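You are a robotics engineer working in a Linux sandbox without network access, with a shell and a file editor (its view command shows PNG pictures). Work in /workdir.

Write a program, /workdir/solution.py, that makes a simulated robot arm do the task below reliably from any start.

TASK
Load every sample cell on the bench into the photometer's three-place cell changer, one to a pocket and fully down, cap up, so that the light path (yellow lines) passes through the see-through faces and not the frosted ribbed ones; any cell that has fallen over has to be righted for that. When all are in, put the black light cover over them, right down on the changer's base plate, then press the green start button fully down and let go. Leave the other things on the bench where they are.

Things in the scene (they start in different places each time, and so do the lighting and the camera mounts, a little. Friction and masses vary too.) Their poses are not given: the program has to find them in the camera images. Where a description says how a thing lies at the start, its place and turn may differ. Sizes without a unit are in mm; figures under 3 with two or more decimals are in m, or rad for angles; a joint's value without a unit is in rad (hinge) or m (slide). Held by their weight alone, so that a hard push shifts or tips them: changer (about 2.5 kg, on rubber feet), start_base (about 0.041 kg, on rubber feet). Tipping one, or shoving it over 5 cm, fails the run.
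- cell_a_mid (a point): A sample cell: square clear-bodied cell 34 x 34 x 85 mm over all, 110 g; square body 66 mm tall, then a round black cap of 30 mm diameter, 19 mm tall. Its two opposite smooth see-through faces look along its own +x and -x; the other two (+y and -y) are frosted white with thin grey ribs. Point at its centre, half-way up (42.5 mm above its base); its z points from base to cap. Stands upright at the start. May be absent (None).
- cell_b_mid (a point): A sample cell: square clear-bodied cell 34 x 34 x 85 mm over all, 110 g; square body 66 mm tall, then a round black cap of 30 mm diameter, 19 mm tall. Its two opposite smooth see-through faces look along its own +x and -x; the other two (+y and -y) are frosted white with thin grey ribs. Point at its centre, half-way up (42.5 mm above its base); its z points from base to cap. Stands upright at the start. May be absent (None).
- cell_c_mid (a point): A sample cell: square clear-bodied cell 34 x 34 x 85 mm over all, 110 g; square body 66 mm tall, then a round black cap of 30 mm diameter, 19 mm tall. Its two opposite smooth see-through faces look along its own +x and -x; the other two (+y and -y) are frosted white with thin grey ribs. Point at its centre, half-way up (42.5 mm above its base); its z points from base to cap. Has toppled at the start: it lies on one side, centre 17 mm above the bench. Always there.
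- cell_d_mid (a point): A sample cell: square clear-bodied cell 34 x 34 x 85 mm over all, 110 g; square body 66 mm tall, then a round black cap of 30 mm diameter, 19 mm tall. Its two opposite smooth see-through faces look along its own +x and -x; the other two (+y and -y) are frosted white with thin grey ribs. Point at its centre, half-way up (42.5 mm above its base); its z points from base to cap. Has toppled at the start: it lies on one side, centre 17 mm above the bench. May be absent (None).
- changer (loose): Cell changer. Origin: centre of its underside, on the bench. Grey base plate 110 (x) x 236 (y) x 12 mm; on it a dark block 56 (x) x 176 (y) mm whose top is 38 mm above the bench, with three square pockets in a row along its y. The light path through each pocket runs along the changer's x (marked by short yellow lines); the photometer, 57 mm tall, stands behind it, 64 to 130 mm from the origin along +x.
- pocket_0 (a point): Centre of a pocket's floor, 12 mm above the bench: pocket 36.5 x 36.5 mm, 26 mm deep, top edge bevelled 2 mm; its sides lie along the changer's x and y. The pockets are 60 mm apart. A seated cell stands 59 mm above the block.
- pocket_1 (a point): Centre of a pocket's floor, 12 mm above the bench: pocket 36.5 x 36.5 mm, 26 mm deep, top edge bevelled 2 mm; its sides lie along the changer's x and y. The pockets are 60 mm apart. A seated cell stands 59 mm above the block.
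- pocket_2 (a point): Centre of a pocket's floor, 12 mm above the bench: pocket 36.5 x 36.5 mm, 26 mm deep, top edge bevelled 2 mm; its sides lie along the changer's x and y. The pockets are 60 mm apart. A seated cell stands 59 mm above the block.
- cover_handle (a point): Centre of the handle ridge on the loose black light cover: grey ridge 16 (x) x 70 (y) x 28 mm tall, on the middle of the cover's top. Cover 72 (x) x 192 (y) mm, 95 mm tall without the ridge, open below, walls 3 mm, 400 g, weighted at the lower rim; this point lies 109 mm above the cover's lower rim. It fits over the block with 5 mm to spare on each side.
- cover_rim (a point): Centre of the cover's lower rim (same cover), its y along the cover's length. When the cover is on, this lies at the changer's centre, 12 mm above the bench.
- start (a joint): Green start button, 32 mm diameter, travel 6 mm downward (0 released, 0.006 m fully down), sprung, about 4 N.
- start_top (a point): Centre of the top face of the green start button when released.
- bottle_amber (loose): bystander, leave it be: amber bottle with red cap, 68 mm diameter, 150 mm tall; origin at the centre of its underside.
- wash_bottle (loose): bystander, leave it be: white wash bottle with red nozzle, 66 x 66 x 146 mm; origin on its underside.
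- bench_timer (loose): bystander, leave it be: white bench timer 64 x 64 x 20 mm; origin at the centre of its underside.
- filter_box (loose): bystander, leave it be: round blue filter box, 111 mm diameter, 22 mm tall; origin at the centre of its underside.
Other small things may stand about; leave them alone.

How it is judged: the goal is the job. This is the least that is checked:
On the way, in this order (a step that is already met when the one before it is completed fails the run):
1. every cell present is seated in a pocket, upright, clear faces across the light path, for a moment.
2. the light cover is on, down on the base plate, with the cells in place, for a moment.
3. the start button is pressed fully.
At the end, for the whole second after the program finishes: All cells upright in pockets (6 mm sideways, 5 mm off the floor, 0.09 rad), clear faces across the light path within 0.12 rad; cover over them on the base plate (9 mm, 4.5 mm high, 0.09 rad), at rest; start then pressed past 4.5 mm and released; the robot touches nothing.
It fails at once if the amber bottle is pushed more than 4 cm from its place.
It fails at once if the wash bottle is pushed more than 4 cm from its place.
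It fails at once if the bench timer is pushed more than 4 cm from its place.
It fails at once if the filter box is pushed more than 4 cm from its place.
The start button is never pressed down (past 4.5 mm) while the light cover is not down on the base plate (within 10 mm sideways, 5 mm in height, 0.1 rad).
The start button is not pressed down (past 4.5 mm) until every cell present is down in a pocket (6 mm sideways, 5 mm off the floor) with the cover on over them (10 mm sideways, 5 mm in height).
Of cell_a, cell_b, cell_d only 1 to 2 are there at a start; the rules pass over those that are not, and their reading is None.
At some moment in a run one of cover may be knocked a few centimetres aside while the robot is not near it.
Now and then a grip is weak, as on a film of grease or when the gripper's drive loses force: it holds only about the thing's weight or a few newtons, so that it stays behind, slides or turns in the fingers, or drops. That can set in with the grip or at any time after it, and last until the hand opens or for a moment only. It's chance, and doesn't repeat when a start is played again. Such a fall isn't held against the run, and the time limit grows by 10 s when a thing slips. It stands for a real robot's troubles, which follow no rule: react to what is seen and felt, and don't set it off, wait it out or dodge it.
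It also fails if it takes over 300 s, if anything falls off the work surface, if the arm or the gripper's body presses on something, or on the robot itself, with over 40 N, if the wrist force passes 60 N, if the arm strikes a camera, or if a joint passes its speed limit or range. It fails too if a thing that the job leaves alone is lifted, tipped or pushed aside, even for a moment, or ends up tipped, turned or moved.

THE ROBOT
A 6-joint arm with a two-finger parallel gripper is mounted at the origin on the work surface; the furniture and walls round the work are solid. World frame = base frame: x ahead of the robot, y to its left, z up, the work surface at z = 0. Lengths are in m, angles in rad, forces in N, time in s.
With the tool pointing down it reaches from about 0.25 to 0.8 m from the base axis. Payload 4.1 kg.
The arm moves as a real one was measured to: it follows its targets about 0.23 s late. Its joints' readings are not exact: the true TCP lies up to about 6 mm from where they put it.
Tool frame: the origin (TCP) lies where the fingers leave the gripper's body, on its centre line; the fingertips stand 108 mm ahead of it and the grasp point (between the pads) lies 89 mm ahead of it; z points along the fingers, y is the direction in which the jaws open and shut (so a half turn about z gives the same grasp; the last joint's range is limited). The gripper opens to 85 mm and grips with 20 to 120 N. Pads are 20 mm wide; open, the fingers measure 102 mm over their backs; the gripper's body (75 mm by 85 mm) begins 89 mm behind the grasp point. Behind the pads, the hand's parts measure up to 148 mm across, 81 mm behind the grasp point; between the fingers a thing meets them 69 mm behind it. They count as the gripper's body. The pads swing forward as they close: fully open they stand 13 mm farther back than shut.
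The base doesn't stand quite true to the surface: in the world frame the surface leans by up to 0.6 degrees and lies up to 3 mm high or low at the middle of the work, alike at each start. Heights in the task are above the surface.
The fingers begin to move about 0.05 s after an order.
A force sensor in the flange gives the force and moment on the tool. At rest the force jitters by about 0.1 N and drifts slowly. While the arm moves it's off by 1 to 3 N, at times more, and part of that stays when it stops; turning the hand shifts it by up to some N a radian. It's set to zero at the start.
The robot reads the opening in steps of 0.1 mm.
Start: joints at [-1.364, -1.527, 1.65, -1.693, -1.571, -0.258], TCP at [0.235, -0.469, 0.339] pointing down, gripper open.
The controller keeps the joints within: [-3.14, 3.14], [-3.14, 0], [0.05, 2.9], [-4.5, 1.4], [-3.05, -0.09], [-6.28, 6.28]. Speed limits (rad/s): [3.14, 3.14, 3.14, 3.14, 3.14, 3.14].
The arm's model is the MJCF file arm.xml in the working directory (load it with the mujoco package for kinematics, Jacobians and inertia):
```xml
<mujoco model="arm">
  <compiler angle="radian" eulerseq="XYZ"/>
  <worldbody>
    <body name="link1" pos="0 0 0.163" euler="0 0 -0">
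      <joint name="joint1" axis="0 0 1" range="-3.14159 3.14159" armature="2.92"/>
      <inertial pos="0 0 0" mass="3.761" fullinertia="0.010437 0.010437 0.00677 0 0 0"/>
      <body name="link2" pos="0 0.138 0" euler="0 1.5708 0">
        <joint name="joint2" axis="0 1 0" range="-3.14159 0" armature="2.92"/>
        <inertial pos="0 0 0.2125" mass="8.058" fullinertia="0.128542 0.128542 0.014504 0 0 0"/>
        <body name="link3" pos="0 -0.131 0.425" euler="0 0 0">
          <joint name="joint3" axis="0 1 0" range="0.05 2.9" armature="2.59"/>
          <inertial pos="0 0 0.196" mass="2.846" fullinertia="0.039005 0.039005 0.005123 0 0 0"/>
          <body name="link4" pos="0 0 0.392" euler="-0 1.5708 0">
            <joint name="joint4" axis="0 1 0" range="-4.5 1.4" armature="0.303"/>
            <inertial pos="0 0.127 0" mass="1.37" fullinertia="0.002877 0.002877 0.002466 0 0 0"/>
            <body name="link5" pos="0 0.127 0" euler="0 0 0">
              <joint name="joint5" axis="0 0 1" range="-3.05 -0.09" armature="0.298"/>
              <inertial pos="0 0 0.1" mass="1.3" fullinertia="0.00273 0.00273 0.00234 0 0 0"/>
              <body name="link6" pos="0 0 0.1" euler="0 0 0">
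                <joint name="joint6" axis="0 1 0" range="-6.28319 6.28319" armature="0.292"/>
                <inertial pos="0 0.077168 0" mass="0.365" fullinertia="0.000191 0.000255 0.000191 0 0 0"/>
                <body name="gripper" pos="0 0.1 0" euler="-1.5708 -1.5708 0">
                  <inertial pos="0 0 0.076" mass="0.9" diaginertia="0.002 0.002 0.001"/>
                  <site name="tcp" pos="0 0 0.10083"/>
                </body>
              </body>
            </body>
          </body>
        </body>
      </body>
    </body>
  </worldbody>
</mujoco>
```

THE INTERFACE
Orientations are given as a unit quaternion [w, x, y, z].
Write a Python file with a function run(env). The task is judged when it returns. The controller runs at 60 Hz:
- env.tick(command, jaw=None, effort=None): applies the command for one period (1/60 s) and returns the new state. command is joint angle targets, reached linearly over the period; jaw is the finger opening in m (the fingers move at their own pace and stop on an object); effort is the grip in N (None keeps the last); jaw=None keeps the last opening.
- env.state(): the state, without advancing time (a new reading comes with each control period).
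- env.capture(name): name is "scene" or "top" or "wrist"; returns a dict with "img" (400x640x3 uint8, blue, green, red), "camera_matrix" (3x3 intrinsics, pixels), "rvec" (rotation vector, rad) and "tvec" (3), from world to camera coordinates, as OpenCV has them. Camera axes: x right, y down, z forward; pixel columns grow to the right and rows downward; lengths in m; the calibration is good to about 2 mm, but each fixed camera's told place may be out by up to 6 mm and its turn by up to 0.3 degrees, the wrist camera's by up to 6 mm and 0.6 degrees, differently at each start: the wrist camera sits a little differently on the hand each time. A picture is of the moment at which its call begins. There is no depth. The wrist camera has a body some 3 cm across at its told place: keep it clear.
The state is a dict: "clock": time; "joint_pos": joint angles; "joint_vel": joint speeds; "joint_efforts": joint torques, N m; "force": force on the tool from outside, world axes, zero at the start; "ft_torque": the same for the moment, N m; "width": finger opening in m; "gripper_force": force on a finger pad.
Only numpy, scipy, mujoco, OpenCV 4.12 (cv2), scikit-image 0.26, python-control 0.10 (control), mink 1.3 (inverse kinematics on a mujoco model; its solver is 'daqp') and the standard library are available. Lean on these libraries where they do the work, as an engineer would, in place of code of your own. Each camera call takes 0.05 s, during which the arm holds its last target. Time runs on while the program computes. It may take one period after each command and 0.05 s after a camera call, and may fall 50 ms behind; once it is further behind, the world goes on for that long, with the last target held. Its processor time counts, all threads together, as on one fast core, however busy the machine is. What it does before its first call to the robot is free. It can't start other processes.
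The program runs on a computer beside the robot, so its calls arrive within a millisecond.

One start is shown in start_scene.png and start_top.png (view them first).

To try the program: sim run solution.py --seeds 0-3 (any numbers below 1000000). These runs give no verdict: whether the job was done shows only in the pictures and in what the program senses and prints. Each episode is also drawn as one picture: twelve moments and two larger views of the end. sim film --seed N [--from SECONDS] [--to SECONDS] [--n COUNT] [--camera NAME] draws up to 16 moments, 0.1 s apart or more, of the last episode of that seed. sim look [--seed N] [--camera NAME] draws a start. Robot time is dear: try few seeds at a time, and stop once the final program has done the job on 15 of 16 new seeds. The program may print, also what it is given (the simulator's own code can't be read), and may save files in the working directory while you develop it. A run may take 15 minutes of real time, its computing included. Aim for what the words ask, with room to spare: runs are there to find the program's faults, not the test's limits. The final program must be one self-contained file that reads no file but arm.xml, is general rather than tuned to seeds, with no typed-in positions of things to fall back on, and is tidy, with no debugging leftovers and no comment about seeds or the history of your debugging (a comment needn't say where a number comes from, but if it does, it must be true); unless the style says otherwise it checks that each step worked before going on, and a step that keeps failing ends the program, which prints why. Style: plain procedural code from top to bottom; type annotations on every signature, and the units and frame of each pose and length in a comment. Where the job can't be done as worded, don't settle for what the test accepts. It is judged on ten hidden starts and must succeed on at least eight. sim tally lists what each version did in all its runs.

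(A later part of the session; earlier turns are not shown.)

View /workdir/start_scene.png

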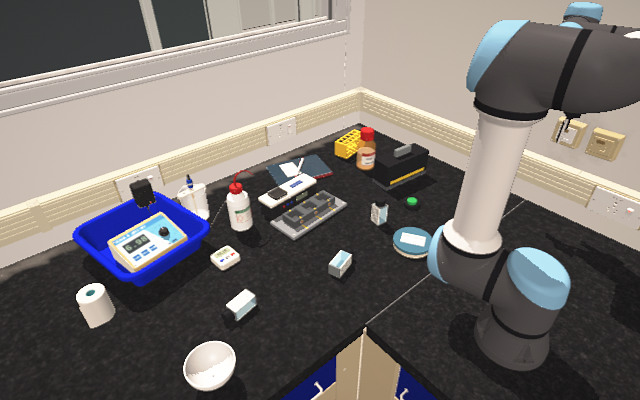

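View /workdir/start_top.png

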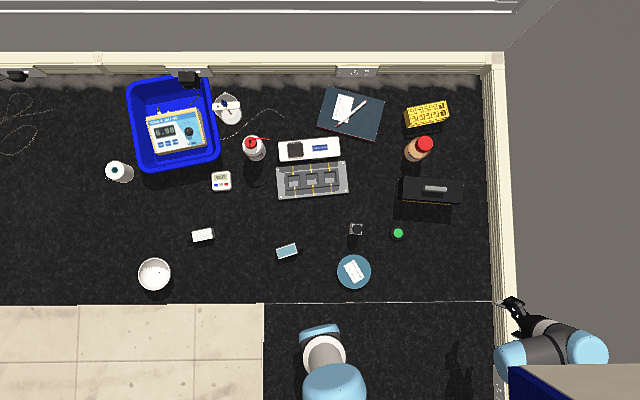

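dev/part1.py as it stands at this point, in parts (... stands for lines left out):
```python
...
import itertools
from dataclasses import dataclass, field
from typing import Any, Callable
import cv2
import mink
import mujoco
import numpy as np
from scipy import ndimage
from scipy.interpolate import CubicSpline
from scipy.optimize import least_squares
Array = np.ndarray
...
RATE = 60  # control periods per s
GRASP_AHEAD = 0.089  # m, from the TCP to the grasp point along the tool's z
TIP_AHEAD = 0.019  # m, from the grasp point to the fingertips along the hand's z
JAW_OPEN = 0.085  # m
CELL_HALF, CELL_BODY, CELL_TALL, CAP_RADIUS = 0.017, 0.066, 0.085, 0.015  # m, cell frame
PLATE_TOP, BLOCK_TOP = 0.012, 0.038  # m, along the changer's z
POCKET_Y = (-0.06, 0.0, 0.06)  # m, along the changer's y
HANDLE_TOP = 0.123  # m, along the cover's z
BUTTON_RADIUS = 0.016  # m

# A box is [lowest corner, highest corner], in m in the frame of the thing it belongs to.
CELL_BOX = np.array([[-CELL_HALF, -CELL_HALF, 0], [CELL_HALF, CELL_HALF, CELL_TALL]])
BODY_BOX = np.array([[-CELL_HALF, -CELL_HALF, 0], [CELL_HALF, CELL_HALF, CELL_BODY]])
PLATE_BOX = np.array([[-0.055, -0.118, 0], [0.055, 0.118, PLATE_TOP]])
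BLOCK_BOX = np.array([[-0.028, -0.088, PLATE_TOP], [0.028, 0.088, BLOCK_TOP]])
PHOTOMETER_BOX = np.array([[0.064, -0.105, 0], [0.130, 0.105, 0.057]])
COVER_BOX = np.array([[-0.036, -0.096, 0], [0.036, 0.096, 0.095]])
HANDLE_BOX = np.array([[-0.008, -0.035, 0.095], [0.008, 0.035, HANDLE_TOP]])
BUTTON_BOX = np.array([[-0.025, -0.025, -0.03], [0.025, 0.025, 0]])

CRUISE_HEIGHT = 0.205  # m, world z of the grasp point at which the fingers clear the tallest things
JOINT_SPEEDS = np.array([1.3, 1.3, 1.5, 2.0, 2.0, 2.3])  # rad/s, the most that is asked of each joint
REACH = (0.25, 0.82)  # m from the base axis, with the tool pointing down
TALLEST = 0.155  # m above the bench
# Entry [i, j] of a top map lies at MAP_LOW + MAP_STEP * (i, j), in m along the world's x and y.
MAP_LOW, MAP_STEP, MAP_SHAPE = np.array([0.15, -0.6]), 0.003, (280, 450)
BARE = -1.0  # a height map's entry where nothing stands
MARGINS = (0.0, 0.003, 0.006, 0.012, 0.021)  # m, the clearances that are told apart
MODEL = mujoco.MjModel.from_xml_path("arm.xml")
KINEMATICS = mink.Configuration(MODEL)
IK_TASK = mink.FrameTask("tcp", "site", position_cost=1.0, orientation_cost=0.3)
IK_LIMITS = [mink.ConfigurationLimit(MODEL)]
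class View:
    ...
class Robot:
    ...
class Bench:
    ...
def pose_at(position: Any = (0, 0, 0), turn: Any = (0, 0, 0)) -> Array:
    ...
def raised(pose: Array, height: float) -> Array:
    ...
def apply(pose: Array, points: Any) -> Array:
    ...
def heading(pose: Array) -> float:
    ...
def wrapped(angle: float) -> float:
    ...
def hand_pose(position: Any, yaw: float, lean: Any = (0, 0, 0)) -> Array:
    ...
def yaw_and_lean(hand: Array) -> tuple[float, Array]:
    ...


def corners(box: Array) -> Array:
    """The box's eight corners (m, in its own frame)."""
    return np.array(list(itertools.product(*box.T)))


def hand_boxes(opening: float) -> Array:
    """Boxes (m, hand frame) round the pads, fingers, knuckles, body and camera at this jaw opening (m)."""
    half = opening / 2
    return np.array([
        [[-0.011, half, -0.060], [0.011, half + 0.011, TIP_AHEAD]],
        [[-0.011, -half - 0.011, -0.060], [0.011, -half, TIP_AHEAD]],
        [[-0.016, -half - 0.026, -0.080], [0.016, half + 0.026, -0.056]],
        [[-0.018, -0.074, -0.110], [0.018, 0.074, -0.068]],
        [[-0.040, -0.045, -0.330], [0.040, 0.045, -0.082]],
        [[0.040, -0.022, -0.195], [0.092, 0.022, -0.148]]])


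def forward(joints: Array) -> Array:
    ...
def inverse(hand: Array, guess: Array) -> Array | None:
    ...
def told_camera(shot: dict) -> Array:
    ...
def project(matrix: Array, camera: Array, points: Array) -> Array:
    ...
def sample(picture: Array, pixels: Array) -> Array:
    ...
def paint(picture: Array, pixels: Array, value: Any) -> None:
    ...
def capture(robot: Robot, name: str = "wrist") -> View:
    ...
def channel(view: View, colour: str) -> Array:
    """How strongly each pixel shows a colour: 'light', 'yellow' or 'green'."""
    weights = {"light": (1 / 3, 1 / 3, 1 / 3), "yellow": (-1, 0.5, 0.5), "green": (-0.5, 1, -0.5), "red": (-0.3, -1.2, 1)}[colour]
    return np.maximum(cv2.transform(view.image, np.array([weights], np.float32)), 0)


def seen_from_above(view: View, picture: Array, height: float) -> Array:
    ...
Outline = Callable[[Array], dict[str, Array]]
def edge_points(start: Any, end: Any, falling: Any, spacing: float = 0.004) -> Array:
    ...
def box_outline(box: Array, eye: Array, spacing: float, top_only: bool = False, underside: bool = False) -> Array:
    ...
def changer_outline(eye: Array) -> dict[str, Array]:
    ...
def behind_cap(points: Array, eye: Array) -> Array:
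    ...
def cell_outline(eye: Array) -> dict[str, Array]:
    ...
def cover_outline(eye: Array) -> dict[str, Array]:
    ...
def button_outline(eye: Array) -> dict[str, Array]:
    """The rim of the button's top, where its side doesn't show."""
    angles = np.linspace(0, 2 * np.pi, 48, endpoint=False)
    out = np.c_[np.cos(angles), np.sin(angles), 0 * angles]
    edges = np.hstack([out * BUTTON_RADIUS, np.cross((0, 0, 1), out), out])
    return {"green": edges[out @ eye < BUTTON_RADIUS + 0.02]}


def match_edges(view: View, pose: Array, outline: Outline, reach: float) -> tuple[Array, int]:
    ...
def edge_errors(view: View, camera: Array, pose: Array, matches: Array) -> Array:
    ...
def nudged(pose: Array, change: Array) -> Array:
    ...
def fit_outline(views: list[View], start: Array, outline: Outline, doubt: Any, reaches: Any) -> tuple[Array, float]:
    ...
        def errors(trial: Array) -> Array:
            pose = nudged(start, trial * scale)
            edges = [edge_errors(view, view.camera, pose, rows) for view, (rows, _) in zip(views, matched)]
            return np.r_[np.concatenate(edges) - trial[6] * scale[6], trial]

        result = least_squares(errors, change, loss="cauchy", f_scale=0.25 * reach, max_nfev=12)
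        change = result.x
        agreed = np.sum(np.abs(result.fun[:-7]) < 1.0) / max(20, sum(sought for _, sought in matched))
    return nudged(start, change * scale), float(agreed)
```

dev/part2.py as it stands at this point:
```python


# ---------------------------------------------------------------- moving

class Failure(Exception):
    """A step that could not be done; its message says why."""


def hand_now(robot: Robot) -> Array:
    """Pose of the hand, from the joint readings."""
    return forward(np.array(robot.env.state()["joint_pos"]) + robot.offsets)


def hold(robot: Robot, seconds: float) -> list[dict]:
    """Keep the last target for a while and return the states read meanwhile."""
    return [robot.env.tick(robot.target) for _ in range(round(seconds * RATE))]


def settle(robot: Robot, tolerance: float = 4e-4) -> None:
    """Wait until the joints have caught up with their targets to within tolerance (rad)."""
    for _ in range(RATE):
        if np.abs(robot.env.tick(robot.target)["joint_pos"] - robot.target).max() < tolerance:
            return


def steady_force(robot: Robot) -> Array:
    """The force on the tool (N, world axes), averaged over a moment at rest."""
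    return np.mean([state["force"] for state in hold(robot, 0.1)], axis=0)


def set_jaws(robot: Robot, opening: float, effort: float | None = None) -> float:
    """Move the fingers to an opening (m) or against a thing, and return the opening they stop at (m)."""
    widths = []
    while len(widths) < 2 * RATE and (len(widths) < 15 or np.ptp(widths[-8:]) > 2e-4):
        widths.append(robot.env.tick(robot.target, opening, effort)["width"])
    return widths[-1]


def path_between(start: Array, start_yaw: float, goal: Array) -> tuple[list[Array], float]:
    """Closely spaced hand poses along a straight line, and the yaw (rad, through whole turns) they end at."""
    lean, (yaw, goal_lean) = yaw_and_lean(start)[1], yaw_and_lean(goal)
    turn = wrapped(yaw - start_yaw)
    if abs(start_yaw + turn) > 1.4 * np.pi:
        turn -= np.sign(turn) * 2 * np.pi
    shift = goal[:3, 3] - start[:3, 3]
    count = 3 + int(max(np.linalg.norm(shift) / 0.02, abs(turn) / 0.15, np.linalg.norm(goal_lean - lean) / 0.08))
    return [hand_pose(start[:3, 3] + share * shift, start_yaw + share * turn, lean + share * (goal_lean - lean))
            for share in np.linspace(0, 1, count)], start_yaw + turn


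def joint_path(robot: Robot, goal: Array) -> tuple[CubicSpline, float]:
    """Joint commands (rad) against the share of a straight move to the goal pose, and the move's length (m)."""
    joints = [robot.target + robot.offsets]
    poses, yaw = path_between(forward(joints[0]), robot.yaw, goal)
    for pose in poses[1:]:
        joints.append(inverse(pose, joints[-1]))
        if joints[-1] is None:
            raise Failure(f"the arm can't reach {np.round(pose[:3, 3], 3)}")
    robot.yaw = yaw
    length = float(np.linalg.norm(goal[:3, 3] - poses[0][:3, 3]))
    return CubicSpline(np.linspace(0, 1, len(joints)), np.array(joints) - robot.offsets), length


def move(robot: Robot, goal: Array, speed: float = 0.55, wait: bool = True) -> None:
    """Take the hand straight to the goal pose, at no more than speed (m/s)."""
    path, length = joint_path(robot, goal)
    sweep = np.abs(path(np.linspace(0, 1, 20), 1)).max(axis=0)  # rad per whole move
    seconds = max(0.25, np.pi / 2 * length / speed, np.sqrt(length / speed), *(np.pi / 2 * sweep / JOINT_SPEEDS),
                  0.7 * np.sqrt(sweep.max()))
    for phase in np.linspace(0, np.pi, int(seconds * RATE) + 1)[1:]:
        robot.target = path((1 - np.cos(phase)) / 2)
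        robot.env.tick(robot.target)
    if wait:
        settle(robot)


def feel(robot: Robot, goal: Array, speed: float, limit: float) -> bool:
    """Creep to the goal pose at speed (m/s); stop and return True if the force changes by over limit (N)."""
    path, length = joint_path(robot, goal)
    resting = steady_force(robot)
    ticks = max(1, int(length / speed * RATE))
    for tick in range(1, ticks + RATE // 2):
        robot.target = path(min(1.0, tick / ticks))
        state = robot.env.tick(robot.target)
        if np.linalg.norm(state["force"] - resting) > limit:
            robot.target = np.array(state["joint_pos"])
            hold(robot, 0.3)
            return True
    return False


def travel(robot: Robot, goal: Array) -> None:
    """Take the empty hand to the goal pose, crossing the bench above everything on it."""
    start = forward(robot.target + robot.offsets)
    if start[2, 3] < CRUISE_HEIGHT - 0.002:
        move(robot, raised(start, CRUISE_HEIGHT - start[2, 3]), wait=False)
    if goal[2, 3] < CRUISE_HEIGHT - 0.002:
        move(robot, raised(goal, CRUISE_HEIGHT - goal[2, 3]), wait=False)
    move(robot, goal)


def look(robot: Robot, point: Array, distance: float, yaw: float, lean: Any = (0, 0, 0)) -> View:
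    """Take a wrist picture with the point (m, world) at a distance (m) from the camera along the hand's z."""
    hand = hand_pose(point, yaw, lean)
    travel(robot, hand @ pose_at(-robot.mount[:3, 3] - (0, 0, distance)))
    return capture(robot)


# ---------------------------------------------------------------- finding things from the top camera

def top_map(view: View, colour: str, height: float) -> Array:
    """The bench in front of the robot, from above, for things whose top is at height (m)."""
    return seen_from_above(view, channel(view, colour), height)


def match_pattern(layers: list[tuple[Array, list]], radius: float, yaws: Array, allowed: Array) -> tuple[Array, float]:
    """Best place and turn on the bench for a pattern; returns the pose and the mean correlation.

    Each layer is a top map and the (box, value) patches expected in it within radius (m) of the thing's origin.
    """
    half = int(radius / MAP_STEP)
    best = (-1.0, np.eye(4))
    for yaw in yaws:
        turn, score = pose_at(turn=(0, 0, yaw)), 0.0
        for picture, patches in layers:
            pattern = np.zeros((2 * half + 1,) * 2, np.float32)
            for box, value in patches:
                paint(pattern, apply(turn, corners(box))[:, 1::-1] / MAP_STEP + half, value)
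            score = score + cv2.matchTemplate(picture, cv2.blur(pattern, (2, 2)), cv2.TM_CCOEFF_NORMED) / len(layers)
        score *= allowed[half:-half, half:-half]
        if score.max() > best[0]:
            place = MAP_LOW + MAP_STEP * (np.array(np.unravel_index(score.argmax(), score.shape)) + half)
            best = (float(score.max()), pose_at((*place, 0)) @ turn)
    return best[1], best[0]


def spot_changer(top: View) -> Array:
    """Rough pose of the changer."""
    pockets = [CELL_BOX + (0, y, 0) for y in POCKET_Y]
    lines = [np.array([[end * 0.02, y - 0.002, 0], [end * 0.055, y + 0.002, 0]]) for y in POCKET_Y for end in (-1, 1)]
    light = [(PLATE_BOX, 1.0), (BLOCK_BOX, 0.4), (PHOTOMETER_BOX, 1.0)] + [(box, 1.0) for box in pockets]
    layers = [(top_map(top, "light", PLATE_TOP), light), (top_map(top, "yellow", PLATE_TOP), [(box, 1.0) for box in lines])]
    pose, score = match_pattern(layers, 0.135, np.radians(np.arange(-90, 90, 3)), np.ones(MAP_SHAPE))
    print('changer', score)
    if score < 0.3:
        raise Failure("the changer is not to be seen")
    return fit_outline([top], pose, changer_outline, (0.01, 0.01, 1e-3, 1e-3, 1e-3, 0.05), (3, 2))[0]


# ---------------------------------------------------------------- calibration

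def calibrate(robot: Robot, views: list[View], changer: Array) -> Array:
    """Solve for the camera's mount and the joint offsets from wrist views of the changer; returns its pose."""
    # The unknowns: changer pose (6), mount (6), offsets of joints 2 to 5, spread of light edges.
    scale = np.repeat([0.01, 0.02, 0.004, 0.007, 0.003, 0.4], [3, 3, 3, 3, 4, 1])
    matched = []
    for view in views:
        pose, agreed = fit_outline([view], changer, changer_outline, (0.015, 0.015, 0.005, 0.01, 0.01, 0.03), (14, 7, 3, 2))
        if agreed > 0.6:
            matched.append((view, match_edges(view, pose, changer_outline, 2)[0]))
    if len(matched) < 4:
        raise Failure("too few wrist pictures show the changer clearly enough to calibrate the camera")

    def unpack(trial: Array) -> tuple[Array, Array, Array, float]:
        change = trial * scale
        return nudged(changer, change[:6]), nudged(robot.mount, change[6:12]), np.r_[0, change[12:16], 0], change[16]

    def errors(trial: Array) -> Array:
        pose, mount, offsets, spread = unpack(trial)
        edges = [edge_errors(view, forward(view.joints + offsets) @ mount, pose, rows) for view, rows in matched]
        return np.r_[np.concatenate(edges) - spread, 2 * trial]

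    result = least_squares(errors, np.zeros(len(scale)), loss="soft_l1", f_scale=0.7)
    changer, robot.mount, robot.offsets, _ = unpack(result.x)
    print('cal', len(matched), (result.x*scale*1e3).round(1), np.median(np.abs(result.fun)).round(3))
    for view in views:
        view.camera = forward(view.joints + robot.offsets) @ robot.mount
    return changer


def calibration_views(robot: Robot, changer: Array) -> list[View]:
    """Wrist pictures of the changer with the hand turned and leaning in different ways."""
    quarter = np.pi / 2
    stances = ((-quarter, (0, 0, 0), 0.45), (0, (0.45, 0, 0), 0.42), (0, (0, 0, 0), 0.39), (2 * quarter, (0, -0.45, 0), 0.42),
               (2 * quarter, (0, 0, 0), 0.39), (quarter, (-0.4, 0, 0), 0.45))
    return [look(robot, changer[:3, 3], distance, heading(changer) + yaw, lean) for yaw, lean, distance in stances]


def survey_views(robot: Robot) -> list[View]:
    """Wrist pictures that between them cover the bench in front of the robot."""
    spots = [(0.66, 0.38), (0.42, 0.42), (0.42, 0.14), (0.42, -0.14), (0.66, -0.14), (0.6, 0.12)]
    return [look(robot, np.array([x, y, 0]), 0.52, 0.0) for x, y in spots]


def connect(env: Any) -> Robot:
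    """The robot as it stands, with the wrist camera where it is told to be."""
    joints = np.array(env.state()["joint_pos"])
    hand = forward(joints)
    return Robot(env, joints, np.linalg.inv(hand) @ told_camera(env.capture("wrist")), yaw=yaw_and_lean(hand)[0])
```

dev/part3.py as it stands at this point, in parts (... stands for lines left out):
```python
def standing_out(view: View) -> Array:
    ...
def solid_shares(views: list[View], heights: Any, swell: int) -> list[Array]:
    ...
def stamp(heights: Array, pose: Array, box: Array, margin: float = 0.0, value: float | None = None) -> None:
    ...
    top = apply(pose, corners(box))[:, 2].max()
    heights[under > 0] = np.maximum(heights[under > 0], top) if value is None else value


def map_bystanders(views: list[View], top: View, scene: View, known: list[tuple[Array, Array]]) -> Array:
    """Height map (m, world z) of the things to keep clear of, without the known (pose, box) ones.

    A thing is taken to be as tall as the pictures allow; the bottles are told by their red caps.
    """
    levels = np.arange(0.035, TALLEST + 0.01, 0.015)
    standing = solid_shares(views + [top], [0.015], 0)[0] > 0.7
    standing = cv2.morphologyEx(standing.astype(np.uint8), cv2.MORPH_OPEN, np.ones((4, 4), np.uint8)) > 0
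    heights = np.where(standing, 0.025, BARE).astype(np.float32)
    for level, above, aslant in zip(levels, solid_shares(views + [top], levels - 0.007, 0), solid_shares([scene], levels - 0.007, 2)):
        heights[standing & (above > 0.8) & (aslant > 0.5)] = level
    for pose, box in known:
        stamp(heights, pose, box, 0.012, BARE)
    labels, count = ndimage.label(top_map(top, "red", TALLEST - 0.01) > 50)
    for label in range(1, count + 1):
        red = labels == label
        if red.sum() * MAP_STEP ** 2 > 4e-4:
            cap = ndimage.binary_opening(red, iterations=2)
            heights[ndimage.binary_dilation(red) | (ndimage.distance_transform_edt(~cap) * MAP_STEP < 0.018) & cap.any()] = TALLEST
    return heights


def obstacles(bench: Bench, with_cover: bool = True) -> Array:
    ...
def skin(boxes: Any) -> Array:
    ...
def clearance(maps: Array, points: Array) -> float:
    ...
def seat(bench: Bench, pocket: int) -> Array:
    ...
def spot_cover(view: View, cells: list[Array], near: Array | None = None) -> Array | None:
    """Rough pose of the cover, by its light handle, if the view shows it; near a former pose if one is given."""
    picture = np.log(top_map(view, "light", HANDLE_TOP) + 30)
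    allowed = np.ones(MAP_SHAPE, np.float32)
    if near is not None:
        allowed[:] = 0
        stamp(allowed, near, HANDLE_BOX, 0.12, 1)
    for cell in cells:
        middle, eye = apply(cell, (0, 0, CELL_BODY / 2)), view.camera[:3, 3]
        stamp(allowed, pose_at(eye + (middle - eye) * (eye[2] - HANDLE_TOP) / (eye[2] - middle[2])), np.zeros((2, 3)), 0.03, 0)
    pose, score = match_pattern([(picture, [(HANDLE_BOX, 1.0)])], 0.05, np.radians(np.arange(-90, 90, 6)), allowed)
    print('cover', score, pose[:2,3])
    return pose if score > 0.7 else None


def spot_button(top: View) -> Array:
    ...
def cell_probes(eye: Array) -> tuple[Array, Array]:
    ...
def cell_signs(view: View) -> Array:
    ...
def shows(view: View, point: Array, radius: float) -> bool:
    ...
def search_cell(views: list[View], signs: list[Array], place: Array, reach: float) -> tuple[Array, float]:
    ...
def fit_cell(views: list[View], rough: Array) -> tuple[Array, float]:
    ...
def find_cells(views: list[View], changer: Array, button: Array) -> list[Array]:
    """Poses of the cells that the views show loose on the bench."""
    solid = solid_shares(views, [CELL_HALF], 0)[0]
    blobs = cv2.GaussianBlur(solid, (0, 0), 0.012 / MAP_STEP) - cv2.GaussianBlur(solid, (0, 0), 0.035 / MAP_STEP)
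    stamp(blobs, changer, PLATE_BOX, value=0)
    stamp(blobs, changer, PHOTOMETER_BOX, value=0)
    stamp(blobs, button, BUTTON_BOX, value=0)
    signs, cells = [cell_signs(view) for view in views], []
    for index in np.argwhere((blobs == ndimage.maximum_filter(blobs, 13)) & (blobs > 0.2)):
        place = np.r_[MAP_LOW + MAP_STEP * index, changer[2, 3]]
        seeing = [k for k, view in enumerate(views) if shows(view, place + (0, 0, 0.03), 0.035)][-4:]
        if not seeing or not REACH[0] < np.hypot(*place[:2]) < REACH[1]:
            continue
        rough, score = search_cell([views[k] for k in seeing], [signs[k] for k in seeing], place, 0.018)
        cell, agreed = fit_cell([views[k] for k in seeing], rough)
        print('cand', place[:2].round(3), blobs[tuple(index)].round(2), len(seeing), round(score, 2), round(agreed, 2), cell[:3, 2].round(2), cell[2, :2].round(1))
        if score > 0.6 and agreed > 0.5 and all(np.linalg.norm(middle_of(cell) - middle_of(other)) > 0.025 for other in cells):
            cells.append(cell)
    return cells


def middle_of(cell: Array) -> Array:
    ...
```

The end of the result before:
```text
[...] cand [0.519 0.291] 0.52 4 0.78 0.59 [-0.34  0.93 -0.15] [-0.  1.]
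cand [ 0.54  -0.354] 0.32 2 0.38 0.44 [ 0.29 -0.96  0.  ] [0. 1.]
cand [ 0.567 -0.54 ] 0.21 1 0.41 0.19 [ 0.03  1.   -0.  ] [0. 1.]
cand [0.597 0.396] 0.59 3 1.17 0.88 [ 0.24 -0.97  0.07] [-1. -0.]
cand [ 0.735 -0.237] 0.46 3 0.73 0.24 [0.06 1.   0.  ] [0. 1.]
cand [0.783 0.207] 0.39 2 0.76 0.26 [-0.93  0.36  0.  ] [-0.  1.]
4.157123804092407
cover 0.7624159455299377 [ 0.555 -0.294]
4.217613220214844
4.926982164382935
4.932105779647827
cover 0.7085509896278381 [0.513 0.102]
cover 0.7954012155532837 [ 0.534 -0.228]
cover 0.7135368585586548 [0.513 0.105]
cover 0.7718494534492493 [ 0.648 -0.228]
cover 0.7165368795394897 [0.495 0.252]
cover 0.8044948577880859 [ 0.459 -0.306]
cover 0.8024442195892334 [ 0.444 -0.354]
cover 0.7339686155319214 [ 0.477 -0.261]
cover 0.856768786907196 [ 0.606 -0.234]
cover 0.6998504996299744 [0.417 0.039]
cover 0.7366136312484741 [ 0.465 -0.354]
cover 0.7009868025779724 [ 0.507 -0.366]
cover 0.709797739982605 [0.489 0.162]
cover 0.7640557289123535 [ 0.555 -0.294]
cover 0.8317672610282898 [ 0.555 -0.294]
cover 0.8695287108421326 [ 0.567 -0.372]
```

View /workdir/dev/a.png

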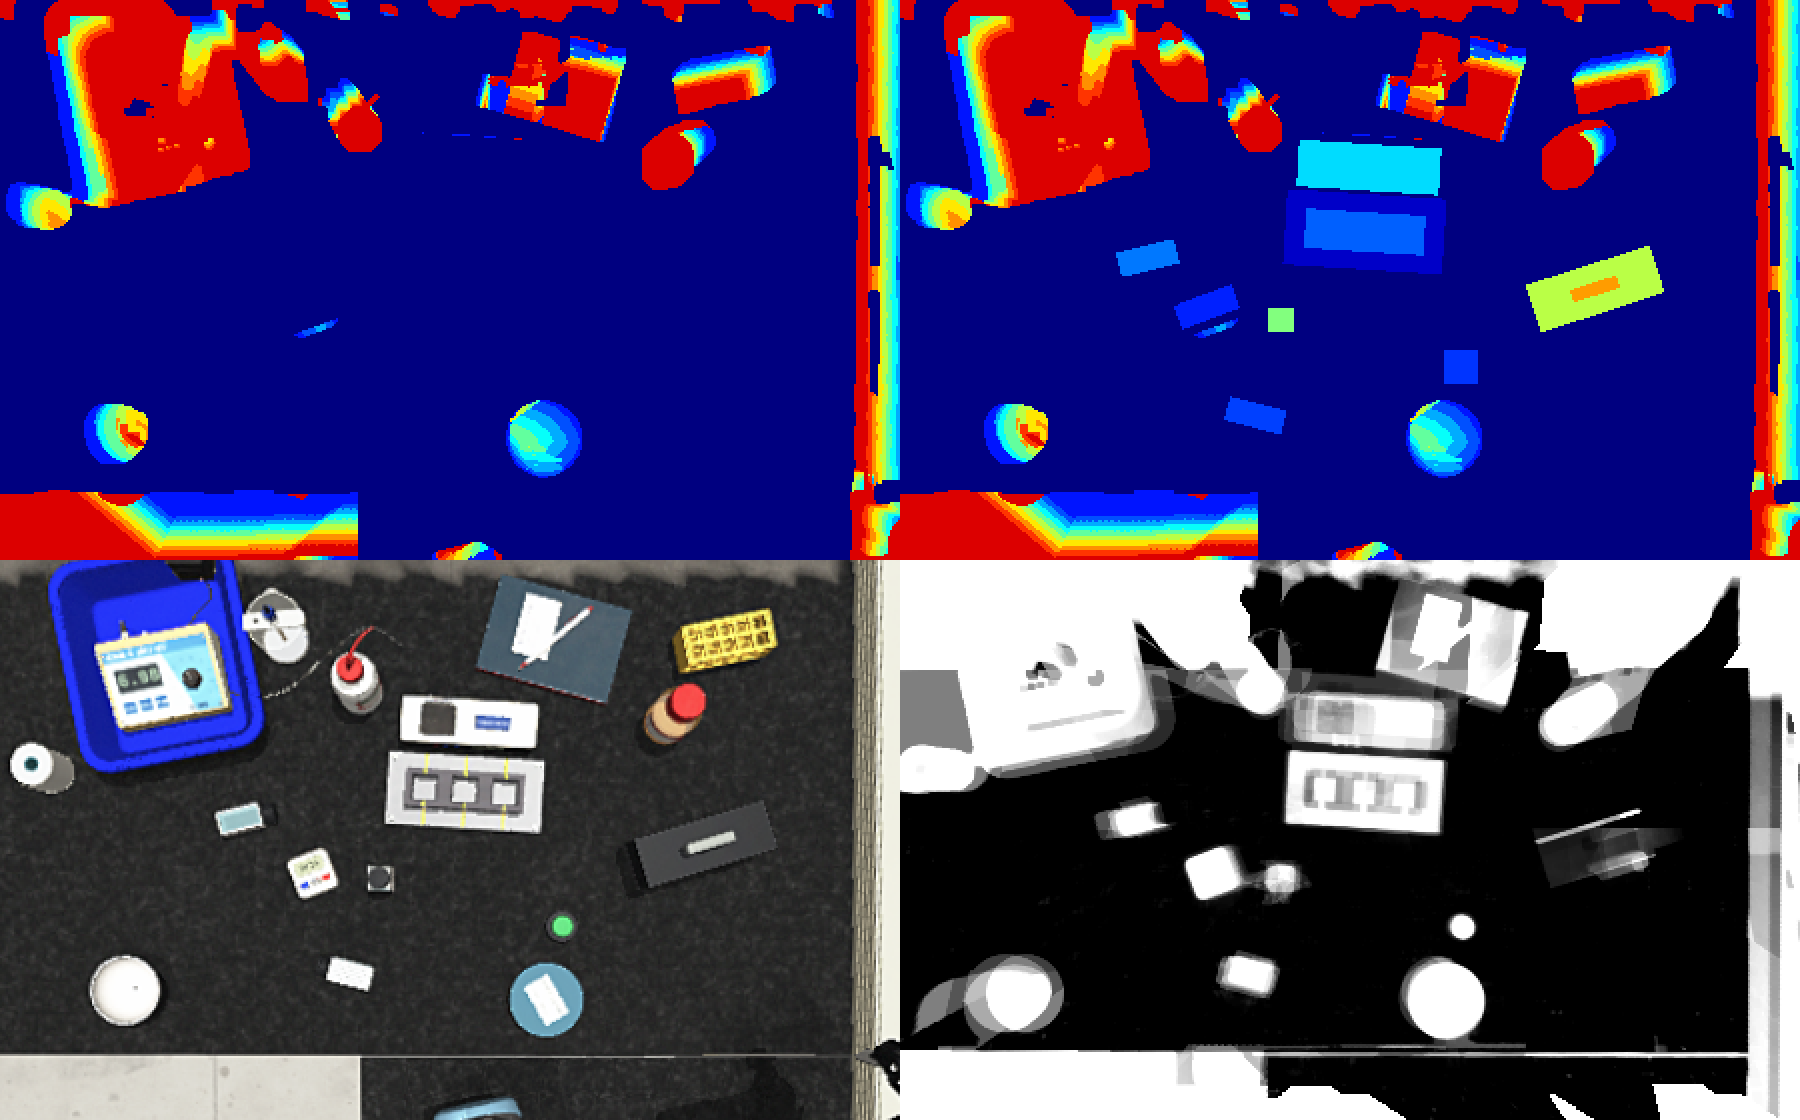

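```bash
cd /workdir; python - <<'E'
s=open('dev/part1.py').read()
s=s.replace('''            return np.r_[np.concatenate(edges) - trial[6] * scale[6], trial]

        result = least_squares(errors, change, loss="cauchy", f_scale=0.25 * reach, max_nfev=12)
        change = result.x
        agreed = np.sum(np.abs(result.fun[:-7]) < 1.0) / max(20, sum(sought for _, sought in matched))
''','''            return np.r_[np.concatenate(edges) - trial[6] * scale[6], 2 * trial]

        # Edges that are far out count for little, but the doubts always count in full.
        weights = np.ones(len(errors(change)))
        for _ in range(3):
            weights[:-7] = 1 / np.hypot(1, errors(change)[:-7] / (0.3 * reach))
            change = least_squares(lambda trial: weights * errors(trial), change, method="lm", max_nfev=24).x
        agreed = np.sum(np.abs(errors(change)[:-7]) < 1.0) / max(20, sum(sought for _, sought in matched))
''')
s=s.replace('''"red": (-0.3, -1.2, 1)}[colour]''','''"red": (-0.3, -1.2, 1),
               "blue": (0, 1, -1)}[colour]''').replace("'light', 'yellow' or 'green'","'light', 'yellow', 'green', 'red' or (pale) 'blue'")
s=s.replace('''BUTTON_BOX =''','''TIMER_BOX = np.array([[-0.032, -0.032, 0], [0.032, 0.032, 0.020]])
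BUTTON_BOX =''').replace('''BUTTON_RADIUS = 0.016  # m''','''BUTTON_RADIUS, FILTER_BOX_RADIUS = 0.016, 0.0555  # m''')
s=s.replace('''def hand_boxes''','''def circle(radius: float, count: int = 48) -> Array:
    """Points (m) on a level circle round the origin."""
    angles = np.linspace(0, 2 * np.pi, count, endpoint=False)
    return radius * np.c_[np.cos(angles), np.sin(angles), 0 * angles]


def hand_boxes''').replace('''    angles = np.linspace(0, 2 * np.pi, 48, endpoint=False)
    out = np.c_[np.cos(angles), np.sin(angles), 0 * angles]
''','''    out = circle(1.0)
''')
open('dev/part1.py','w').write(s)
s=open('dev/part2.py').read()
s=s.replace('''            pattern = np.zeros((2 * half + 1,) * 2, np.float32)
            for box, value in patches:
                paint(pattern, apply(turn, corners(box))[:, 1::-1] / MAP_STEP + half, value)
            score = score + cv2.matchTemplate(picture, cv2.blur(pattern, (2, 2)), cv2.TM_CCOEFF_NORMED) / len(layers)
''','''            fine = np.zeros((3 * (2 * half + 1),) * 2, np.float32)
            for points, value in patches:
                paint(fine, 3 * (apply(turn, points)[:, 1::-1] / MAP_STEP + half) + 1, value)
            pattern = cv2.blur(fine, (5, 5))[1::3, 1::3]
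            score = score + cv2.matchTemplate(picture, pattern, cv2.TM_CCOEFF_NORMED) / len(layers)
''').replace("the (box, value) patches","the (outline points, value) patches").replace('''of the thing's origin.
''','''of the thing's origin.
    The top map allowed is 1 where that origin may lie and 0 elsewhere.
''')
s=s.replace('''    layers = [(top_map(top, "light", PLATE_TOP), light), (top_map(top, "yellow", PLATE_TOP), [(box, 1.0) for box in lines])]''','''    layers = [(top_map(top, "light", PLATE_TOP), [(corners(box), value) for box, value in light]),
              (top_map(top, "yellow", PLATE_TOP), [(corners(box), 1.0) for box in lines])]''')
open('dev/part2.py','w').write(s)
s=open('dev/part3.py').read()
s=s.replace('''np.log(top_map(view, "light", HANDLE_TOP) + 30)''','''top_map(view, "light", HANDLE_TOP)''').replace("[(HANDLE_BOX, 1.0)])], 0.05","[(corners(COVER_BOX), 0.1), (corners(HANDLE_BOX), 1.0)])], 0.045")
s=s.replace('''    for pose, box in known:
''','''    for colour, points in (("blue", circle(FILTER_BOX_RADIUS)), ("light", corners(TIMER_BOX))):
        layer = (np.minimum(top_map(top, colour, 0.021), 40 if colour == "blue" else 150), [(points, 1.0)])
        pose, score = match_pattern([layer], points.max() + 0.02, np.radians(np.arange(0, 90, 10)), np.ones(MAP_SHAPE))
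        print(colour, score, pose[:2,3])
        if score > 0.65:
            flat = heights.copy()
            stamp(flat, pose, np.array([points.min(axis=0), points.max(axis=0)]), 0.008, 0.025)
            heights = np.minimum(heights, flat)
    for pose, box in known:
''').replace("A thing is taken to be as tall as the pictures allow; the bottles are told by their red caps.","A thing is taken to be as tall as the pictures allow, but the filter box and the timer are known\n    to be flat, and the bottles, told by their red caps, to be tall.")
s=s.replace("if score > 0.6 and agreed > 0.5 and","if score + agreed > 1.5 and")
s=s.replace('''        cell, agreed = fit_cell([views[k] for k in seeing], rough)
        print''','''        cell, agreed = fit_cell([views[k] for k in seeing], rough)
        if score+agreed>1: print''').replace("        if not seeing or","        if len(seeing) < 2 or")
open('dev/part3.py','w').write(s)
E
cat > dev/part4.py <<'E'


# ---------------------------------------------------------------- planning

def arm_is_clear(robot: Robot, maps: Array, hand: Array) -> bool:
    """Whether the arm can take this hand pose with its wrist clear of its own base and of the obstacles."""
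    joints = inverse(hand, inverse(hand_pose((*hand[:2, 3], CRUISE_HEIGHT), yaw_and_lean(hand)[0]), robot.target)
                     if np.hypot(*hand[:2, 3]) < REACH[1] else robot.target)
    if joints is None or not 0.35 < joints[2] < 2.5 or not -2.85 < joints[4] < -0.3:
        return False
    housing = np.vstack([circle(0.065, 16), circle(0.045, 12) - (0, 0, 0.047), [(0, 0, -0.065)]])
    points = np.vstack([housing + KINEMATICS.data.body(name).xpos for name in ("link4", "link5", "link6")])
    return points[:, 2].min() > 0.03 and clearance(maps, points) > 0


def lean_of(hand: Array) -> float:
    """How far (rad) the hand's z is from straight down."""
    return float(np.arccos(np.clip(-hand[2, 2], -1, 1)))


def turn_to(robot: Robot, hand: Array) -> float:
    """How far (rad) the hand must turn about the vertical to take this pose."""
    return abs(path_between(hand, robot.yaw, hand)[1] - robot.yaw)


def cell_grip(side: int, slant: float, flipped: bool) -> Array:
    """Pose of the hand in the cell frame, the jaws on two opposite faces.

    The hand leans by slant (rad) from the cell's z towards the face that is side quarter turns from the cell's x.
    """
    place = (0, 0, 0.056) if slant == 0 else (0.009, 0, 0.043)
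    return pose_at(turn=(0, 0, side * np.pi / 2)) @ hand_pose(place, np.pi * flipped, (0, slant, 0))


def rank_grips(robot: Robot, maps: Array, cell: Array, grips: list[Array]) -> list[tuple[Array, float]]:
    """The (grip, jaw opening in m) pairs that can take the cell, best first; a grip is in the cell frame."""
    ranked = []
    for opening in (0.060, 0.046):
        points = skin(hand_boxes(opening))
        for grip in grips:
            hand = cell @ grip
            if lean_of(hand) > 1.0:
                continue
            room = min(clearance(maps, apply(hand @ pose_at((0, 0, -back)), points)) for back in (0, APPROACH))
            if room >= 0 and arm_is_clear(robot, maps, hand):
                awkward = 0.01 * abs(lean_of(hand) - lean_of(grip @ np.eye(4))) + 0.001 * turn_to(robot, hand)
                ranked.append((awkward - min(room, 0.012) - 0.3 * opening, grip, opening))
    return [(grip, opening) for _, grip, opening in sorted(ranked, key=lambda entry: entry[0])]


def standing_place(robot: Robot, bench: Bench, maps: Array, cell: Array, grip: Array) -> Array | None:
    """A free upright pose near the cell in which to set it down with this grip (cell frame), if there is one."""
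    points = np.vstack([apply(grip, skin(hand_boxes(0.060))), apply(cell_grip(0, 0, False), skin(hand_boxes(0.060)[:4]))])
    ground = np.vstack([circle(radius, 24) for radius in (0.015, 0.03)])
    towards = 0.25 * bench.changer[:2, 3] + 0.75 * middle_of(cell)[:2]
    spots = [np.r_[towards + offset, bench.changer[2, 3]] for offset in itertools.product(np.arange(-0.24, 0.25, 0.03), repeat=2)]
    spots = [spot for spot in spots if 0.40 < np.hypot(*spot[:2]) < 0.68 and clearance(maps, ground + spot) == MARGINS[-1]]
    picked_yaw = yaw_and_lean(cell @ grip)[0] - yaw_and_lean(grip)[0]
    options = sorted(itertools.product(spots, np.radians(np.arange(-180, 180, 30))),
                     key=lambda option: np.linalg.norm(option[0][:2] - towards) + 0.06 * abs(option[1]))
    for spot, turn in options[:400]:
        place = pose_at(spot, (0, 0, picked_yaw + turn))
        regrip = apply(place @ cell_grip(1, 0, False), skin(hand_boxes(0.060)[:4]))
        if min(clearance(maps, apply(place, points)), clearance(maps, regrip)) >= 0.012 and arm_is_clear(robot, maps, place @ grip):
            return place
    return None


def carry(robot: Robot, maps: Array, goal: Array, load: Array, speed: float) -> None:
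    """Take the hand and its load (points, m, hand frame) to above the goal pose, no higher than the obstacles ask."""
    start = forward(robot.target + robot.offsets)
    points = np.vstack([load, skin(hand_boxes(robot.env.state()["width"]))])
    for height in np.arange(max(start[2, 3], goal[2, 3]), 0.33, 0.015):
        first, last = raised(start, height - start[2, 3]), raised(goal, height - goal[2, 3])
        if all(clearance(maps, apply(pose, points)) >= 0.012 for pose in path_between(first, robot.yaw, last)[0]):
            break
    if height > start[2, 3] + 0.001:
        move(robot, first, wait=False)
    move(robot, last, speed)


# ---------------------------------------------------------------- gripping

def take(robot: Robot, hand: Array, opening: float, width: float, effort: float) -> None:
    """Come in along the fingers to this hand pose and grip, with effort (N), a thing of this width (m)."""
    robot.env.tick(robot.target, opening, effort)
    travel(robot, hand @ pose_at((0, 0, -APPROACH)))
    if feel(robot, hand, 0.04, 9.0):
        raise Setback("the fingers met something on the way in")
    found = set_jaws(robot, 0.0, effort)
    print('grip', found, robot.env.state()['gripper_force'])
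    if abs(found - width) > 0.004:
        raise Setback(f"the fingers closed to {found * 1e3:.0f} mm, not {width * 1e3:.0f} mm")


def check_held(robot: Robot, width: float) -> None:
    """Make sure that the fingers still hold a thing of this width (m)."""
    view = capture(robot)
    print('held', robot.env.state()['width'], robot.env.state()['gripper_force'], robot.env.state()['force'].round(1))
    if abs(robot.env.state()["width"] - width) > 0.004:
        raise Setback("it slipped out of the fingers")


def let_go(robot: Robot, opening: float) -> None:
    """Open the jaws to opening (m) and draw the hand back along its fingers."""
    set_jaws(robot, opening)
    move(robot, forward(robot.target + robot.offsets) @ pose_at((0, 0, -APPROACH)), wait=False)


def lower(robot: Robot, goal: Array, start: float) -> float:
    """From start (m) above the goal pose, lower the hand until it meets support; returns its height (m) over the goal."""
    move(robot, raised(goal, start), 0.25)
    met = feel(robot, raised(goal, 0.005), 0.03, 8.0) or feel(robot, raised(goal, -0.006), 0.008, 5.0)
    gap = hand_now(robot)[2, 3] - goal[2, 3]
    print('lower', met, round(gap * 1e3, 1), robot.env.state()['force'].round(1), robot.env.state()['clock'])
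    return gap


def look_from_both_sides(robot: Robot, point: Array, yaw: float, distance: float, apart: float) -> list[View]:
    """Two wrist pictures of a point (m, world), taken apart (m) to either side of it along the hand's y."""
    yaw = min((yaw, yaw + np.pi), key=lambda option: abs(wrapped(option)) + 0.5 * turn_to(robot, hand_pose(point, option)))
    spots = [apply(hand_pose(point, yaw), (0, side * apart, 0)) for side in (-1, 1)]
    spots.sort(key=lambda spot: np.linalg.norm(spot - hand_now(robot)[:3, 3]))
    return [look(robot, spot, distance, yaw) for spot in spots]


# ---------------------------------------------------------------- the cells

def is_upright(cell: Array) -> bool:
    """Whether the cell stands on its base."""
    return cell[2, 2] > 0.9


def cap_way_round(views: list[View], cell: Array) -> Array:
    """The lying cell's pose, turned end for end if need be so that its darker end is the cap's."""
    shades = []
    for end in (0.0, CELL_BODY):
        view = max(views, key=lambda view: (view.camera[:3, 3] @ cell[:3, 2]) * (end - CELL_BODY / 2))
        pixels = project(view.matrix, view.camera, apply(cell, circle(0.005, 8) + (0, 0, end)))
        shades.append(np.median(sample(channel(view, "light"), pixels[None])))
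    print('ends', shades)
    return cell if shades[1] < shades[0] else cell @ pose_at((0, 0, CELL_BODY), (np.pi, 0, 0))


def inspect_cell(robot: Robot, bench: Bench, cell: Array) -> Array:
    """Look closely at a cell that is thought to have this pose, and return its true pose."""
    for _ in range(2):
        place = np.r_[middle_of(cell)[:2], bench.changer[2, 3]]
        across = cell[:3, 0] + 0.5 * cell[:3, 1] if is_upright(cell) else cell[:3, 2]
        views = look_from_both_sides(robot, place, np.arctan2(across[1], across[0]) + np.pi / 2, 0.38, 0.13)
        rough, score = search_cell(views, [cell_signs(view) for view in views], place, 0.03)
        found, agreed = fit_cell(views, rough)
        print('inspect', round(score, 2), round(agreed, 2), found[:3, 3].round(4), found[:3, 2].round(3), ((middle_of(found)-middle_of(cell))*1e3).round(1), robot.env.state()['clock'])
        if score + agreed < 1.3:
            break
        if is_upright(found):
            return found
        if abs(found[:3, 2] @ cell[:3, 2]) > 0.9:
            return cap_way_round(views, found)
        cell = found
    raise Setback("a cell is not where it was expected")


def pick_cell(robot: Robot, cell: Array, grip: Array, opening: float) -> Array:
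    """Grip the cell and lift it off the bench; returns the points (m, hand frame) that it takes up."""
    take(robot, cell @ grip, opening, 2 * CELL_HALF, CELL_EFFORT)
    check_held(robot, 2 * CELL_HALF)
    move(robot, raised(cell @ grip, 0.045), 0.2)
    check_held(robot, 2 * CELL_HALF)
    return apply(np.linalg.inv(grip), skin([CELL_BOX]))


def stand_cell(robot: Robot, bench: Bench, maps: Array, cell: Array) -> Array:
    """Set the cell upright where it can be gripped from above, and return its new pose."""
    slants = (0,) if is_upright(cell) else np.radians((36, 45, 58, 68))
    grips = [cell_grip(*choice) for choice in itertools.product(range(4), slants, (False, True))]
    for grip, opening in rank_grips(robot, maps, cell, grips):
        place = standing_place(robot, bench, maps, cell, grip)
        if place is not None:
            break
    else:
        raise Setback("there is no room to grip a cell and stand it up")
    print('stand', np.degrees(lean_of(cell @ grip)), opening, place[:3, 3], robot.env.state()['clock'])
    load = pick_cell(robot, cell, grip, opening)
    carry(robot, maps, raised(place @ grip, 0.025), load, 0.3)
    check_held(robot, 2 * CELL_HALF)
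    lower(robot, place @ grip, 0.015)
    let_go(robot, 0.060)
    return place


def check_seated(robot: Robot, bench: Bench, pocket: int) -> None:
    """Make sure by eye that a cell stands fully down in the pocket, a see-through face to the light path."""
    view = look(robot, apply(seat(bench, pocket), (-0.12, 0, 0)), 0.38, robot.yaw)


def load_cell(robot: Robot, bench: Bench, maps: Array, cell: Array, grip: Array, opening: float) -> None:
    """Take the upright cell from above and seat it in a free pocket."""
    free = [pocket for pocket in range(len(POCKET_Y)) if pocket not in bench.filled]
    pocket = max(free, key=lambda pocket: np.linalg.norm(seat(bench, pocket)[:3, 3] - cell[:3, 3]))
    load = pick_cell(robot, cell, grip, opening)
    goals = [seat(bench, pocket) @ pose_at(turn=(0, 0, turn)) @ grip for turn in (0, np.pi)]
    goal = min(goals, key=lambda goal: turn_to(robot, goal))
    depth = BLOCK_TOP - PLATE_TOP
    carry(robot, maps, raised(goal, depth + 0.02), load, 0.3)
    check_held(robot, 2 * CELL_HALF)
    gap = lower(robot, goal, depth + 0.006)
    check_held(robot, 2 * CELL_HALF)
    let_go(robot, 0.050)
    check_seated(robot, bench, pocket)
    bench.filled.append(pocket)


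def follow_cover(robot: Robot, bench: Bench) -> None:
    """Update the cover's rough pose from the top camera, unless the arm hides it."""
    top = capture(robot, "top")
    top.camera = bench.top_camera
    cover = spot_cover(top, bench.cells, bench.cover)
    if cover is not None:
        bench.cover = cover


def advance_cell(robot: Robot, bench: Bench) -> None:
    """Take the first loose cell one step on: into a pocket if it can be gripped for that, else upright in the open."""
    bench.cells[0] = inspect_cell(robot, bench, bench.cells[0])
    follow_cover(robot, bench)
    cell = bench.cells.pop(0)
    maps = obstacles(bench)
    grips = rank_grips(robot, maps, cell, [cell_grip(1, 0, False), cell_grip(1, 0, True)]) if is_upright(cell) else []
    if grips:
        load_cell(robot, bench, maps, cell, *grips[0])
    else:
        bench.cells.insert(0, stand_cell(robot, bench, maps, cell))


def load_cells(robot: Robot, bench: Bench) -> None:
    """Seat every cell, the standing ones first."""
    bench.cells.sort(key=lambda cell: not is_upright(cell))
    while bench.cells:
        advance_cell(robot, bench)


# ---------------------------------------------------------------- the cover and the button

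def inspect_cover(robot: Robot, bench: Bench) -> Array:
    """Look closely at the cover near its last known pose, and return its true pose."""
    views = look_from_both_sides(robot, apply(bench.cover, (0, 0, HANDLE_TOP)), heading(bench.cover), 0.30, 0.03)
    rough = spot_cover(views[0], [], bench.cover)
    if rough is None:
        raise Setback("the cover is not where it was expected")
    cover, agreed = fit_outline(views, rough, cover_outline, (0.005, 0.005, 0.008, 0.003, 0.003, 0.1), (8, 4, 2, 2))
    print('cover fit', agreed, cover[:3, 3].round(4), heading(cover), robot.env.state()['clock'])
    return cover


def put_cover_on(robot: Robot, bench: Bench) -> None:
    """Carry the cover by its handle over the cells and down onto the base plate."""
    follow_cover(robot, bench)
    bench.cover = inspect_cover(robot, bench)
    maps = obstacles(bench, with_cover=False)
    grips = [hand_pose((0, 0, HANDLE_TOP - 0.006), yaw) for yaw in (-np.pi / 2, np.pi / 2)]
    grip = min(grips, key=lambda grip: turn_to(robot, bench.cover @ grip))
    take(robot, bench.cover @ grip, 0.050, 0.016, COVER_EFFORT)
    check_held(robot, 0.016)
    move(robot, raised(bench.cover @ grip, 0.04), 0.2)
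    check_held(robot, 0.016)
    places = [bench.changer @ pose_at((0, 0, PLATE_TOP), (0, 0, turn)) for turn in (0, np.pi)]
    place = min(places, key=lambda place: turn_to(robot, place @ grip))
    carry(robot, maps, raised(place @ grip, CELL_TALL + 0.015), apply(np.linalg.inv(grip), skin([COVER_BOX])), 0.3)
    check_held(robot, 0.016)
    lower(robot, place @ grip, CELL_TALL + 0.008)
    let_go(robot, 0.050)
    bench.cover = place
    bench.cover = inspect_cover(robot, bench)
    print('cover off by', (np.linalg.inv(place) @ bench.cover)[:3, 3] * 1e3)


def press_start(robot: Robot, bench: Bench) -> None:
    """Push the button to its stop with the shut fingers, and let go."""
    robot.env.tick(robot.target, 0.0, 40.0)
    views = look_from_both_sides(robot, bench.button[:3, 3], 0.0, 0.36, 0.06)
    button, agreed = fit_outline(views, bench.button, button_outline, (0.01, 0.01, 0.01, 1e-3, 1e-3, 1e-3), (12, 6, 3, 2))
    print('button', agreed, button[:3, 3], bench.button[:3, 3])
    maps, points = obstacles(bench), skin(hand_boxes(0.0)[2:])
    hands = [hand_pose(button[:3, 3] + (0, 0, TIP_AHEAD), yaw) for yaw in np.radians(np.arange(-180, 180, 30))]
    hand = max(hands, key=lambda hand: clearance(maps, apply(hand, points)) - 0.001 * turn_to(robot, hand))
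    travel(robot, raised(hand, 0.008))
    met = feel(robot, raised(hand, -0.011), 0.008, 10.0)
    print('press', met, (hand_now(robot) - hand)[2, 3], robot.env.state()['force'])
    move(robot, raised(hand, 0.1))


# ---------------------------------------------------------------- the job

def study_bench(robot: Robot) -> Bench:
    """Calibrate the wrist camera and find everything."""
    top, scene = capture(robot, "top"), capture(robot, "scene")
    rough = spot_changer(top)
    views = calibration_views(robot, rough) + survey_views(robot)
    changer = calibrate(robot, views, rough)
    top.camera = pose_at(changer[:3, 3] - rough[:3, 3]) @ top.camera
    button = spot_button(top)
    cells = find_cells(views, changer, button)
    cover = spot_cover(top, cells)
    if cover is None:
        raise Failure("the cover is not to be seen")
    known = [(changer, PLATE_BOX), (changer, PHOTOMETER_BOX), (cover, COVER_BOX), (button, BUTTON_BOX)]
    heights = map_bystanders(views, top, scene, known + [(cell, CELL_BOX) for cell in cells])
    return Bench(changer, cover, button, heights, top.camera, cells)


def run(env: Any) -> None:
    """Do the whole job, or print why it could not be done."""
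    robot = connect(env)
    try:
        bench = study_bench(robot)
        load_cells(robot, bench)
        put_cover_on(robot, bench)
        press_start(robot, bench)
        print("Done: cells loaded, cover on, start pressed.")
    except Failure as reason:
        print(f"Stopped: {reason}.")
E
python - <<'E'
s=open('dev/part2.py').read()
s=s.replace('''def hand_now''','''class Setback(Failure):
    """A step that went wrong in a way that a fresh look and another try may put right."""


def hand_now''',1)
open('dev/part2.py','w').write(s)
s=open('dev/part1.py').read()
s=s.replace('''REACH =''','''APPROACH = 0.055  # m, the straight run along the fingers to and from a grip
CELL_EFFORT, COVER_EFFORT = 45.0, 80.0  # N
REACH =''',1)
open('dev/part1.py','w').write(s)
E
cat dev/part[1234].py dev/off.py dev/t.py > dev/x.py; python dev/x.py
cat > dev/drv.py <<'E'

_run=run
def run(env):
    env=Rec(env); np.set_printoptions(suppress=True,linewidth=160)
    try: _run(env)
    finally: env.save('r')
E
```

```text
changer 0.8290673494338989
cal 9 [   4.9    2.    -1.2    5.6  -14.4   -2.4    4.7    1.9    2.4    2.8    0.3   -6.3    0.1   -0.6    1.2    1.1 -184.4] 0.214
cand [0.366 0.219] 0.58 4 1.09 0.94 [-0.25 -0.97 -0.  ] [0. 1.]
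cand [0.513 0.174] 0.53 4 0.99 0.99 [-0. -0.  1.] [0. 0.]
cand [0.519 0.291] 0.52 4 0.78 0.26 [-0.28  0.96 -0.  ] [-0.  1.]
cand [0.597 0.396] 0.59 3 1.17 0.94 [ 0.24 -0.97  0.  ] [-1. -0.]
3.3565683364868164
cover 0.9032191634178162 [ 0.558 -0.291]
3.4088199138641357
blue 0.7707296013832092 [ 0.33  -0.072]
light 0.9759544134140015 [0.519 0.279]
4.11478328704834
4.11928653717041
cover 0.8625431060791016 [ 0.459 -0.33 ]
cover 0.9150481820106506 [ 0.534 -0.225]
cover 0.8361623883247375 [ 0.495 -0.228]
cover 0.8927174210548401 [ 0.648 -0.228]
cover 0.8495689630508423 [ 0.663 -0.267]
cover 0.915783703327179 [ 0.462 -0.303]
cover 0.9261337518692017 [ 0.447 -0.351]
cover 0.8679289221763611 [ 0.48  -0.261]
cover 0.9486048817634583 [ 0.609 -0.231]
cover 0.8589378595352173 [ 0.543 -0.339]
cover 0.8933892250061035 [ 0.465 -0.354]
cover 0.8803707957267761 [ 0.507 -0.366]
cover 0.8261613845825195 [ 0.588 -0.375]
cover 0.9040231704711914 [ 0.558 -0.291]
cover 0.9411461353302002 [ 0.555 -0.291]
cover 0.946804940700531 [ 0.567 -0.372]
```

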